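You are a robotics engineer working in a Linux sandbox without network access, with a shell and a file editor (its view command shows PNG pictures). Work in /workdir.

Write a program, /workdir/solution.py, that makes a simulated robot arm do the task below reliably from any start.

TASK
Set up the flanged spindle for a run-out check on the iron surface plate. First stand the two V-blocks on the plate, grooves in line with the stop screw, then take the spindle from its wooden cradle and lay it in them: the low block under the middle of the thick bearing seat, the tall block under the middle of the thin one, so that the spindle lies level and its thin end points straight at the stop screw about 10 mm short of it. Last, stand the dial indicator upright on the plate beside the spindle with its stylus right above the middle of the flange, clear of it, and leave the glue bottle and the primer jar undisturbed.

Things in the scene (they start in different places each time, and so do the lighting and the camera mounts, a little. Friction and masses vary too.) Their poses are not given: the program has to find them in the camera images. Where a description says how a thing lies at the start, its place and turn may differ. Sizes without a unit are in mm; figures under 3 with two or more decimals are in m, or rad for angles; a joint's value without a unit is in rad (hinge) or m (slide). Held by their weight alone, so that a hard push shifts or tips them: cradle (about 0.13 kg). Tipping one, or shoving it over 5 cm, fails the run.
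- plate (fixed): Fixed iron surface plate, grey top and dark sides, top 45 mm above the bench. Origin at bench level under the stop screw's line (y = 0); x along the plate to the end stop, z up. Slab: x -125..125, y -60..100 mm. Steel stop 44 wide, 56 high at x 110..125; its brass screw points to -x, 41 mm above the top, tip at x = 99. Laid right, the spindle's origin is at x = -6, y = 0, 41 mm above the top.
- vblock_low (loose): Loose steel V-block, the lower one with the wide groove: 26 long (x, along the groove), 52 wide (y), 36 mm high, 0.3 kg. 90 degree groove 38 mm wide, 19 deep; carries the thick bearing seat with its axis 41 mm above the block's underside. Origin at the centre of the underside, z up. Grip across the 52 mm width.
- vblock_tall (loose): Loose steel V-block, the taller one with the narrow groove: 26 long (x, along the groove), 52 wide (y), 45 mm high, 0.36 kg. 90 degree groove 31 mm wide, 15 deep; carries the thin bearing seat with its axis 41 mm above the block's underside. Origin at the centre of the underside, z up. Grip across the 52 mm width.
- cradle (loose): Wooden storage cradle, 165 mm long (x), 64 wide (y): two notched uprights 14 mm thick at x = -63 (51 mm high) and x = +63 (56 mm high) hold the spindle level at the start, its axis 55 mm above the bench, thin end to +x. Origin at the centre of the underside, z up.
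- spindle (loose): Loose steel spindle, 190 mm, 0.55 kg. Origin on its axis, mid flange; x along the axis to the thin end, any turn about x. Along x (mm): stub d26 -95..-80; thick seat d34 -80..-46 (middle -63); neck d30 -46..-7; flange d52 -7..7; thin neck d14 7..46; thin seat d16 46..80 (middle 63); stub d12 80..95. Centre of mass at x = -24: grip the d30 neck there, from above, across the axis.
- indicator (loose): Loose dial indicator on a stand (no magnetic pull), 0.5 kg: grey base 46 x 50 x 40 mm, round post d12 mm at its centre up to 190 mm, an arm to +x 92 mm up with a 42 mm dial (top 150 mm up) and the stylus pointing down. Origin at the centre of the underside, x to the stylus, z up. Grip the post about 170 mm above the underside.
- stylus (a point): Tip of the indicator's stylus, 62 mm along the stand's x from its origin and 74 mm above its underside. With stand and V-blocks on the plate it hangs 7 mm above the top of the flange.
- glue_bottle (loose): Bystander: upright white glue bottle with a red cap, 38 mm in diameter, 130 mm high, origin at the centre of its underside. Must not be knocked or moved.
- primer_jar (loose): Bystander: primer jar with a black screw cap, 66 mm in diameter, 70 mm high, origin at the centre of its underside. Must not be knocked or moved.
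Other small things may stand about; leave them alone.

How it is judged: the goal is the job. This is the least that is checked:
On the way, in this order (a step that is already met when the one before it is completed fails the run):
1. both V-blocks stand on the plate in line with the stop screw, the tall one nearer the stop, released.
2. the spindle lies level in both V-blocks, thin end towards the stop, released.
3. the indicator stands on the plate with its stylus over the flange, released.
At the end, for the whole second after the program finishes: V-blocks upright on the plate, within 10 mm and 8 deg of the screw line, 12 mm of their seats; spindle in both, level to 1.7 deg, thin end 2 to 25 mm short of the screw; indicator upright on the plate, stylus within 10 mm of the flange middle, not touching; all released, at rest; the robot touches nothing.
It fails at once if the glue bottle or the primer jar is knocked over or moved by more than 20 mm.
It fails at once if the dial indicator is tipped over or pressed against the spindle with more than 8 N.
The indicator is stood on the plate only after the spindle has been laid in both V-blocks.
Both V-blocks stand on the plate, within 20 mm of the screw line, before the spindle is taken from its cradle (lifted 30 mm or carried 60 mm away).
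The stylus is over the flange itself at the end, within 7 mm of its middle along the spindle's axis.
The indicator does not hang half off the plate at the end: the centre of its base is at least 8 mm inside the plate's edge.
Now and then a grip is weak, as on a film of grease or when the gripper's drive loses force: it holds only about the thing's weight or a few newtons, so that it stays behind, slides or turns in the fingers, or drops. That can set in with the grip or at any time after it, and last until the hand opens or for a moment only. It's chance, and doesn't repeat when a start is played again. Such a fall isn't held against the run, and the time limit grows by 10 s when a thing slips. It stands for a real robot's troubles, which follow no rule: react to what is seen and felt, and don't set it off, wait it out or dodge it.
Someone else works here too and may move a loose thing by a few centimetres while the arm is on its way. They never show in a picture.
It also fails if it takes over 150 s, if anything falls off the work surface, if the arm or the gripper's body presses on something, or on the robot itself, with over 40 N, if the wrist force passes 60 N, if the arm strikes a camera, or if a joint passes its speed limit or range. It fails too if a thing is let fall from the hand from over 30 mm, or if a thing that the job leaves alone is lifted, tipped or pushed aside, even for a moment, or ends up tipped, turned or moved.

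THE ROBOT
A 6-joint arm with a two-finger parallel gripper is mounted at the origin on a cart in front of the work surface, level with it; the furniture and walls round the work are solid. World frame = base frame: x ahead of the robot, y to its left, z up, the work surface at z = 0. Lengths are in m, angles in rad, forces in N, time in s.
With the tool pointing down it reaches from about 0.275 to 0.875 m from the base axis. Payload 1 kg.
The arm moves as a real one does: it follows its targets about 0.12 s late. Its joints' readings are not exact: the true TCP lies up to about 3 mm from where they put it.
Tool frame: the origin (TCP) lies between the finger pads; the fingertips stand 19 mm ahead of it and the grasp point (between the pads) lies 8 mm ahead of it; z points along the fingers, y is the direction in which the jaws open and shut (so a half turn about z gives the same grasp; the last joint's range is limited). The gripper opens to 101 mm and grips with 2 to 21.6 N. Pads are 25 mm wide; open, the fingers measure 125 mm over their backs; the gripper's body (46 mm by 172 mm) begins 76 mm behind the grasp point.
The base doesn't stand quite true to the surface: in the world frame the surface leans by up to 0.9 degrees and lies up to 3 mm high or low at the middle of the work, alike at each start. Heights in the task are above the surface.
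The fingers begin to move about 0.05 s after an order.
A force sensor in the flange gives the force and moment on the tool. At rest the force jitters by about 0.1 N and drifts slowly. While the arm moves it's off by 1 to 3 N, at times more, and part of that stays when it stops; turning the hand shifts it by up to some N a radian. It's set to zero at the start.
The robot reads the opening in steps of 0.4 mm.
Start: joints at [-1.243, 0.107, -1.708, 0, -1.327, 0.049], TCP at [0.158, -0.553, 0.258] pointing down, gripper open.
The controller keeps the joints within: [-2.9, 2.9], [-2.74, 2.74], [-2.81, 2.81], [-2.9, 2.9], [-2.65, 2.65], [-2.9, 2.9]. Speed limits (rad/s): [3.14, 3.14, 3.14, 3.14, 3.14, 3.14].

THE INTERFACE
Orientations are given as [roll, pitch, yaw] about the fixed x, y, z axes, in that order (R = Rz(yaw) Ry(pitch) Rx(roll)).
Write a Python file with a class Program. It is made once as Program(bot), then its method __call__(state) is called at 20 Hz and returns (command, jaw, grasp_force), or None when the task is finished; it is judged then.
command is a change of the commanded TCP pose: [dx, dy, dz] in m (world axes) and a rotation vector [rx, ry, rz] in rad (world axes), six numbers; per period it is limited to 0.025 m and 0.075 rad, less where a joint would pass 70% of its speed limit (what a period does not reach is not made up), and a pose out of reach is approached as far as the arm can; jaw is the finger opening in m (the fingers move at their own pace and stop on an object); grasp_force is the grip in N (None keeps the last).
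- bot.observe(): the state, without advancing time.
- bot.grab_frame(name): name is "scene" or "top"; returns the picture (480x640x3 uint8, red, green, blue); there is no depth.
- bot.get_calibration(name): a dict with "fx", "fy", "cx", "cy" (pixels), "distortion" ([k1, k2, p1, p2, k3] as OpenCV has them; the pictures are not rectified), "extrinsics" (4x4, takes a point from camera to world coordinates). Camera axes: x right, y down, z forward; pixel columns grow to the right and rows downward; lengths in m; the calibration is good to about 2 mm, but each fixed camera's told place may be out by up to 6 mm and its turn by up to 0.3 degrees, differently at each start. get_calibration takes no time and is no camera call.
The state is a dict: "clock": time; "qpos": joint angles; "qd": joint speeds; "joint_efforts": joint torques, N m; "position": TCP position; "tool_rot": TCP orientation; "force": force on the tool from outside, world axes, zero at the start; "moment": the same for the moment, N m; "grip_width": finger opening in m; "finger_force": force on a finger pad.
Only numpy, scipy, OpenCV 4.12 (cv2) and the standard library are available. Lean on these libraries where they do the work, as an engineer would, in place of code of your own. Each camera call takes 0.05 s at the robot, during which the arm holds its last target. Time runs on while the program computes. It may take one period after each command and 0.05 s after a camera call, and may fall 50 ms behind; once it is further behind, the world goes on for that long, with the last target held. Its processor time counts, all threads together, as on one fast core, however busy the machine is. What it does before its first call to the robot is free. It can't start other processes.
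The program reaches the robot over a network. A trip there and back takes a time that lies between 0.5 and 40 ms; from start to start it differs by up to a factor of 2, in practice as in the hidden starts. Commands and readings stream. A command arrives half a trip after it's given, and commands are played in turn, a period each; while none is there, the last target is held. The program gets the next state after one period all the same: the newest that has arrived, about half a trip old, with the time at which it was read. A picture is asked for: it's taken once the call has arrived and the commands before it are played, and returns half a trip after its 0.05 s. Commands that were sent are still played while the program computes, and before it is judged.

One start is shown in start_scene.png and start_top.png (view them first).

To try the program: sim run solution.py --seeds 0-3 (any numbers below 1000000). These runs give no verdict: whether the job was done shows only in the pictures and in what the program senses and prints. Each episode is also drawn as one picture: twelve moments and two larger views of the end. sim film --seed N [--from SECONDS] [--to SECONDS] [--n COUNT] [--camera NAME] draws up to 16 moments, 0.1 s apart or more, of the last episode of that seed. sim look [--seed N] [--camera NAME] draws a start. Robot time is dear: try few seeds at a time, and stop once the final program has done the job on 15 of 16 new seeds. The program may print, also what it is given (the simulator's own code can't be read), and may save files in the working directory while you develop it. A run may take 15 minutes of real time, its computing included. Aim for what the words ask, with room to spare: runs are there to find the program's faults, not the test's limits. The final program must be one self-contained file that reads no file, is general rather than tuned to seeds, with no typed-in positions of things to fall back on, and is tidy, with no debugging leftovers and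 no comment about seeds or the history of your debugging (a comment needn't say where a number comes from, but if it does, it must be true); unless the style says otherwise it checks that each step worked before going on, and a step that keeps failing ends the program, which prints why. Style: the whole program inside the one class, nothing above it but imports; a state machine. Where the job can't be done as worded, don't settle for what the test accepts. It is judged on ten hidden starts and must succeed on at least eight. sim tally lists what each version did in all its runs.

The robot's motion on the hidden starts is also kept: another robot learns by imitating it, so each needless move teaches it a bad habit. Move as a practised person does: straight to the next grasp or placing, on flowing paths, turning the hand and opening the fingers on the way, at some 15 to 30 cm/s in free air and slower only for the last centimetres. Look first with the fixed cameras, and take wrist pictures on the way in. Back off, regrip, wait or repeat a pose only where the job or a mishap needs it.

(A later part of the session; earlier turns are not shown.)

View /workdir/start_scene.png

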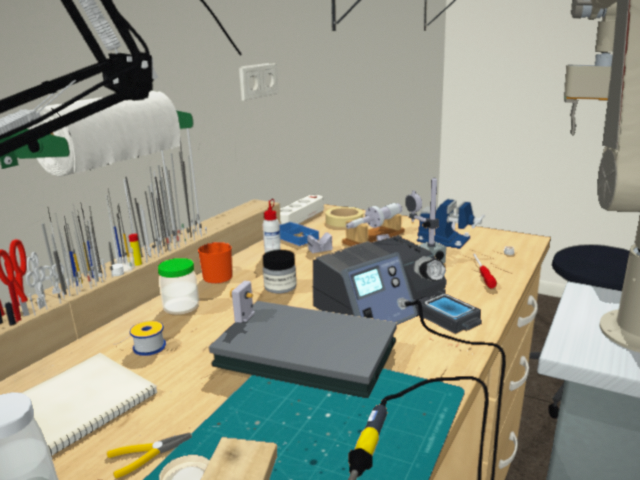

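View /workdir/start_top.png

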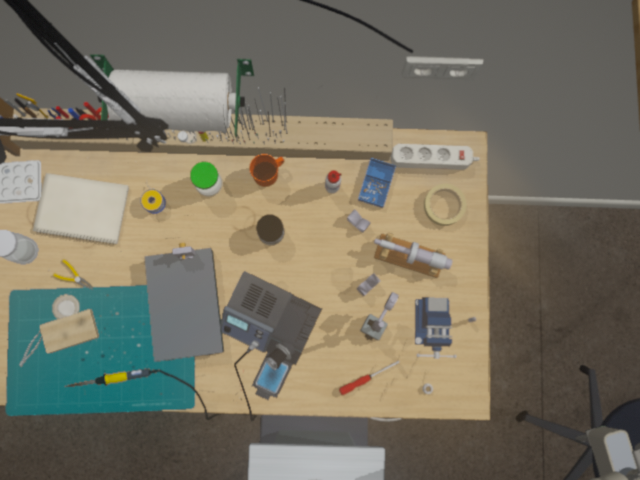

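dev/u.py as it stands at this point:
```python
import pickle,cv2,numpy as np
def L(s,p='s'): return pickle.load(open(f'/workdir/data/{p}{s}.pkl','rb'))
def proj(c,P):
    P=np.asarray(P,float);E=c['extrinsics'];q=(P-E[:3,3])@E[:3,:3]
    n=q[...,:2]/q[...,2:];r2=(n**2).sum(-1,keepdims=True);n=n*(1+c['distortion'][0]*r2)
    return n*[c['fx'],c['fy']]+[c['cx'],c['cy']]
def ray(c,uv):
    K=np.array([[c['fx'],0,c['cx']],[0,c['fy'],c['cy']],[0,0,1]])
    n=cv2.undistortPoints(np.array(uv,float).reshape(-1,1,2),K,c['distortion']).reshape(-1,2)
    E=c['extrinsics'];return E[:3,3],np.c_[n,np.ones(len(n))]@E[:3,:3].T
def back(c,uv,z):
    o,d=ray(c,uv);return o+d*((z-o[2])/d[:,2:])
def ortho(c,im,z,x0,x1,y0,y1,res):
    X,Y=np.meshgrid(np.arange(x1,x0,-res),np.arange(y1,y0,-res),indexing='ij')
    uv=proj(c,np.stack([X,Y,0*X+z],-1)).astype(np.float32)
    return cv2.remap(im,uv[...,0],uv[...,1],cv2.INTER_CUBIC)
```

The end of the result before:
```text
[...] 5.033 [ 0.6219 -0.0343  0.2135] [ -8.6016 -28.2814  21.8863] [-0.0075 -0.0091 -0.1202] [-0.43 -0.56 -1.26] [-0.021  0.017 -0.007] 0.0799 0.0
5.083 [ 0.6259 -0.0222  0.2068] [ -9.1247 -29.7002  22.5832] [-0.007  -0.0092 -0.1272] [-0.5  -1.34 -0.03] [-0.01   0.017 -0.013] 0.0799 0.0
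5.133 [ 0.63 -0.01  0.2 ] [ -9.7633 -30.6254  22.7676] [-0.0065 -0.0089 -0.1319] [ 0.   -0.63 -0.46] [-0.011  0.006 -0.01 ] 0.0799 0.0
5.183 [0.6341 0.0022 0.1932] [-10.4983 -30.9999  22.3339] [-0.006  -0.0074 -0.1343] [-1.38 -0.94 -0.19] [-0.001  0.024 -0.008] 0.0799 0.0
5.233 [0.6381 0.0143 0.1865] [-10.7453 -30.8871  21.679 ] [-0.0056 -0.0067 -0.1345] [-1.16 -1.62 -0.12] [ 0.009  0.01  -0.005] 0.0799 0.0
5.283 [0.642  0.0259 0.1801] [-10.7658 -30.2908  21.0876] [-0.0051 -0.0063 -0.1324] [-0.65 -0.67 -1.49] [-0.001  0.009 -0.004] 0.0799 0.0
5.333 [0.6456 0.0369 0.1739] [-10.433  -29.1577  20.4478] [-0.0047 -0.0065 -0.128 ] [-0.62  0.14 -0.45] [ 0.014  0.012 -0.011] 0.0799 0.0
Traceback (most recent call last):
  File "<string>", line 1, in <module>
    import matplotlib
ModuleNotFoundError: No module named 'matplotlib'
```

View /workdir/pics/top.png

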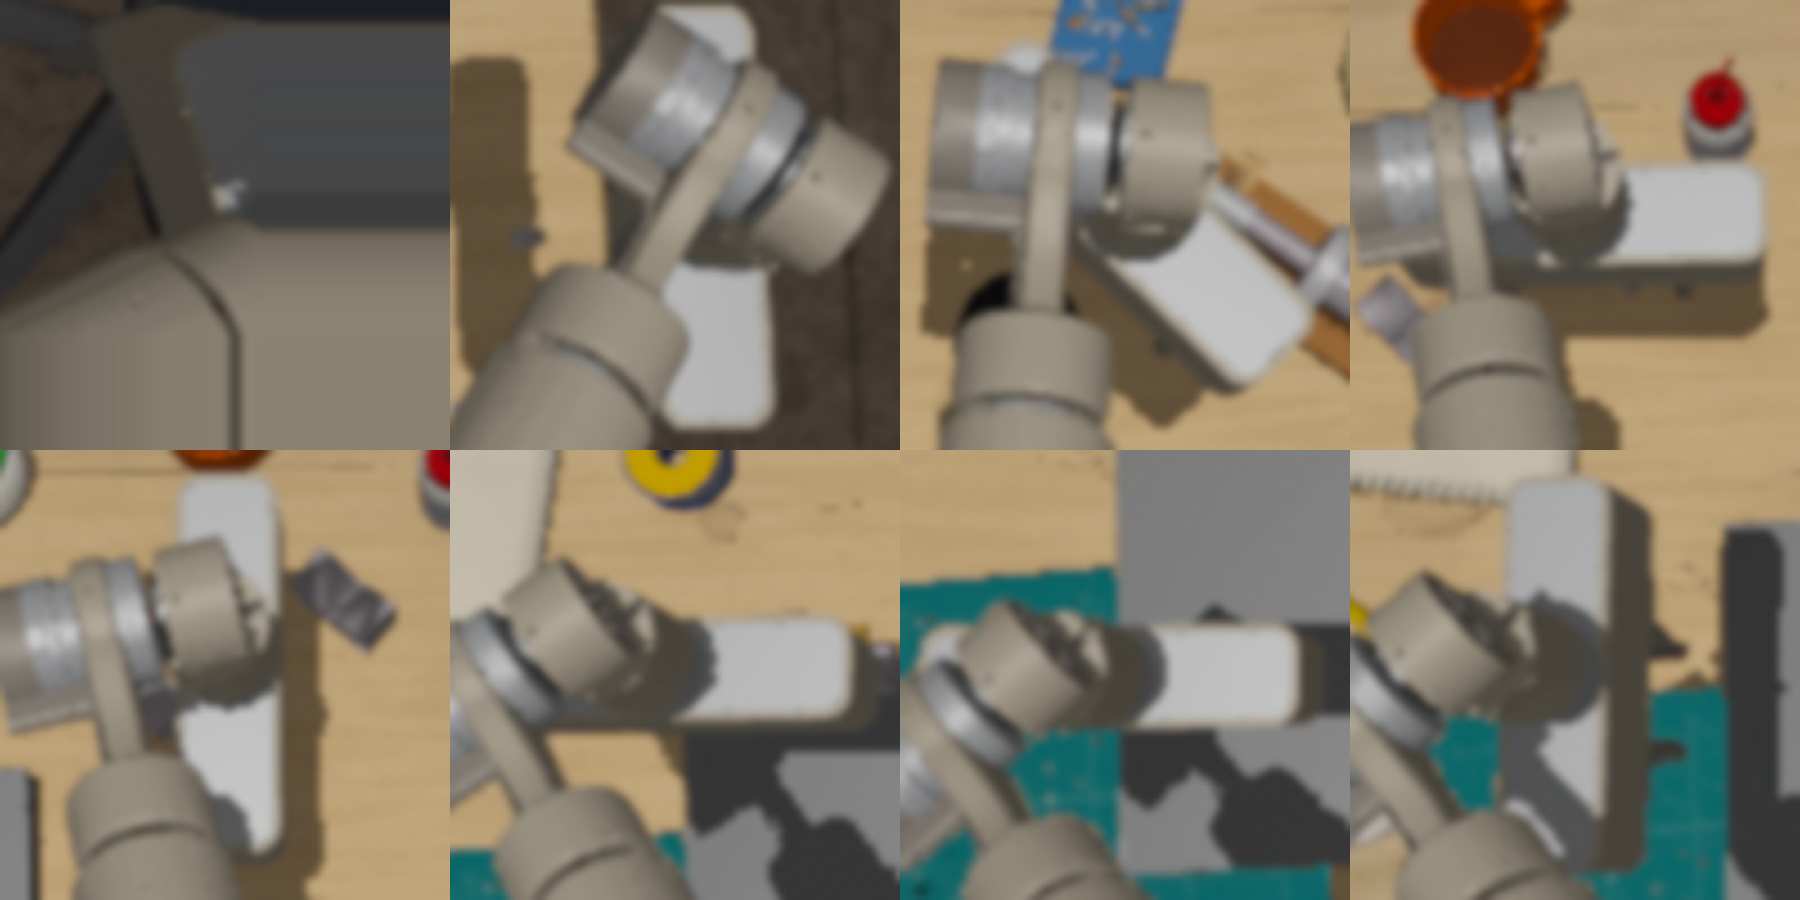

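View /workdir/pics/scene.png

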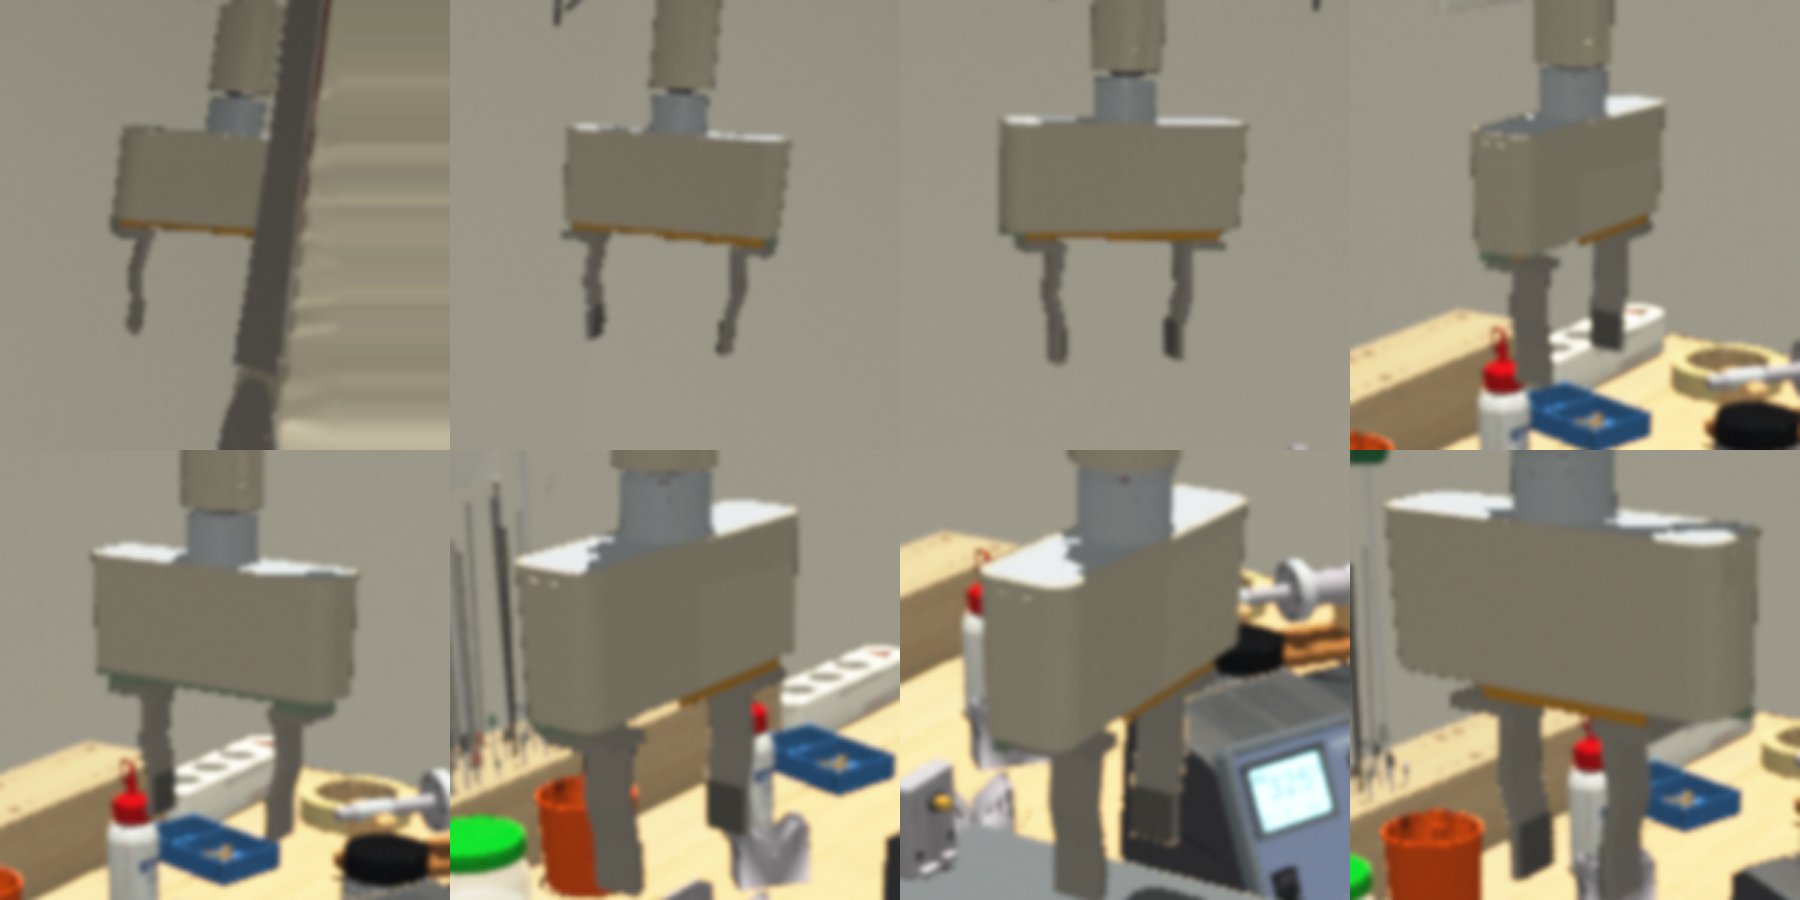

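```bash
cd /workdir; python3 - <<'E'
import sys;sys.path.insert(0,'dev')
from u import *
from scipy.spatial.transform import Rotation as Ro
from scipy.optimize import least_squares
np.set_printoptions(precision=4,suppress=True,linewidth=220)
d=L(3,'t')
Q=np.array([s['qpos'] for s,_,_ in d['log']]);P=np.array([s['position'] for s,_,_ in d['log']]);R=Ro.from_euler('xyz',[s['tool_rot'] for s,_,_ in d['log']])
import itertools
for sg in itertools.product((1,-1),repeat=5):
    r=Ro.from_euler('z',Q[:,:1])*Ro.from_euler('y',sg[0]*Q[:,1:2])*Ro.from_euler('y',sg[1]*Q[:,2:3])*Ro.from_euler('z',sg[2]*Q[:,3:4])*Ro.from_euler('y',sg[3]*Q[:,4:5])*Ro.from_euler('z',sg[4]*Q[:,5:6])
    e=(r.inv()*R);sp=(e*e[0].inv()).magnitude().max()
    if sp<0.005:
        print(sg,sp,e[0].as_rotvec())
        r1=Ro.from_euler('z',Q[:,:1]);r2=r1*Ro.from_euler('y',sg[0]*Q[:,1:2]);r3=r2*Ro.from_euler('y',sg[1]*Q[:,2:3])
        f=lambda p:(r1.apply([p[0],p[1],p[2]])+r2.apply([p[3],0,p[4]])+r3.apply([p[5],0,p[6]])+R.apply([0,0,p[7]])-P).ravel()
        o=least_squares(f,np.zeros(8));print(o.x,np.abs(o.fun).max())
for s in range(24):
    d=L(s);c=d['top_cal'];im=d['top'][0].astype(float)
    def at(p): u,v=proj(c,p).astype(int);return np.median(im[v-3:v+4,u-3:u+4].reshape(-1,3),0)
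    w,p,w2=at([.36,-.03,0]),at([.52,.36,.045]),at([.7,.22,0])
    f=lambda a:'%s %.2f %.2f'%(a,np.log(a[0]/a[2]),np.log(a[1]**2/a[0]/a[2])/2)
    print(s,f(w),'|',f(w2),'|',f(p))
d=L(0)
cv2.imwrite('pics/a.png',np.hstack([cv2.resize(d['top'][0][250:410,220:360,::-1],None,fx=6,fy=6,interpolation=cv2.INTER_CUBIC),cv2.resize(d['scene'][0][180:340,290:480,::-1],None,fx=6,fy=6,interpolation=cv2.INTER_CUBIC)]))
E
```

View /workdir/pics/a.png

```text
(1, -1, 1, -1, 1) 1.2842030433538227e-15 [ 0.     -0.     -3.1416]
[-0.0007 -0.0282  0.2645  0.0007  0.4093 -0.0002  0.5469  0.282 ] 0.0004334944317387346
0 [187. 161. 116.] 0.48 0.09 | [183. 157. 113.] 0.48 0.09 | [126. 126. 124.] 0.02 0.01
1 [187. 158. 107.] 0.56 0.11 | [184. 153. 102.] 0.59 0.11 | [109. 107. 101.] 0.08 0.02
2 [192. 164. 117.] 0.50 0.09 | [193. 165. 117.] 0.50 0.09 | [135. 134. 130.] 0.04 0.01
3 [189. 162. 120.] 0.45 0.07 | [180. 153. 111.] 0.48 0.08 | [126. 125. 126.] 0.00 -0.01
4 [188. 182. 133.] 0.35 0.14 | [190. 176. 125.] 0.42 0.13 | [132. 133. 130.] 0.02 0.02
5 [184. 178. 126.] 0.38 0.16 | [185. 171. 119.] 0.44 0.14 | [134. 130. 125.] 0.07 0.00
6 [169. 158. 117.] 0.37 0.12 | [170. 156. 114.] 0.40 0.11 | [121. 121. 121.] 0.00 0.00
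7 [177. 155. 111.] 0.47 0.10 | [177. 151. 107.] 0.50 0.09 | [114. 114. 113.] 0.01 0.00
8 [186. 181. 126.] 0.39 0.17 | [187. 173. 117.] 0.47 0.16 | [145. 139. 130.] 0.11 0.01
9 [191. 169. 122.] 0.45 0.10 | [192. 168. 120.] 0.47 0.10 | [131. 130. 128.] 0.02 0.00
10 [196. 166. 119.] 0.50 0.08 | [190. 160. 113.] 0.52 0.09 | [120. 117. 113.] 0.06 0.00
11 [184. 157. 114.] 0.48 0.08 | [129. 106.  73.] 0.57 0.09 | [108. 108. 107.] 0.01 0.00
12 [196. 171. 126.] 0.44 0.08 | [192. 166. 121.] 0.46 0.09 | [126. 126. 126.] 0.00 0.00
13 [184. 160. 116.] 0.46 0.09 | [179. 155. 112.] 0.47 0.09 | [118. 119. 116.] 0.02 0.02
14 [195. 165. 118.] 0.50 0.08 | [190. 160. 112.] 0.53 0.09 | [114. 112. 110.] 0.04 0.00
15 [185. 180. 131.] 0.35 0.15 | [186. 174. 125.] 0.40 0.13 | [134. 133. 128.] 0.05 0.02
16 [191. 174. 126.] 0.42 0.11 | [191. 171. 121.] 0.46 0.12 | [123. 124. 121.] 0.02 0.02
17 [177. 146.  96.] 0.61 0.11 | [175. 142.  92.] 0.64 0.11 | [115. 109. 100.] 0.14 0.02
18 [184. 156. 109.] 0.52 0.10 | [177. 149. 103.] 0.54 0.10 | [114. 112. 108.] 0.05 0.01
19 [185. 158. 113.] 0.49 0.09 | [180. 152. 107.] 0.52 0.09 | [114. 112. 108.] 0.05 0.01
20 [155. 131.  92.] 0.52 0.09 | [110.  91.  62.] 0.57 0.10 | [98. 99. 97.] 0.01 0.02
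21 [192. 166. 123.] 0.45 0.08 | [190. 165. 121.] 0.45 0.08 | [123. 123. 121.] 0.02 0.01
22 [191. 181. 131.] 0.38 0.13 | [192. 174. 124.] 0.44 0.12 | [140. 136. 133.] 0.05 -0.00
23 [154. 126.  84.] 0.61 0.10 | [176. 146.  98.] 0.59 0.11 | [100.  98.  93.] 0.07 0.02
```

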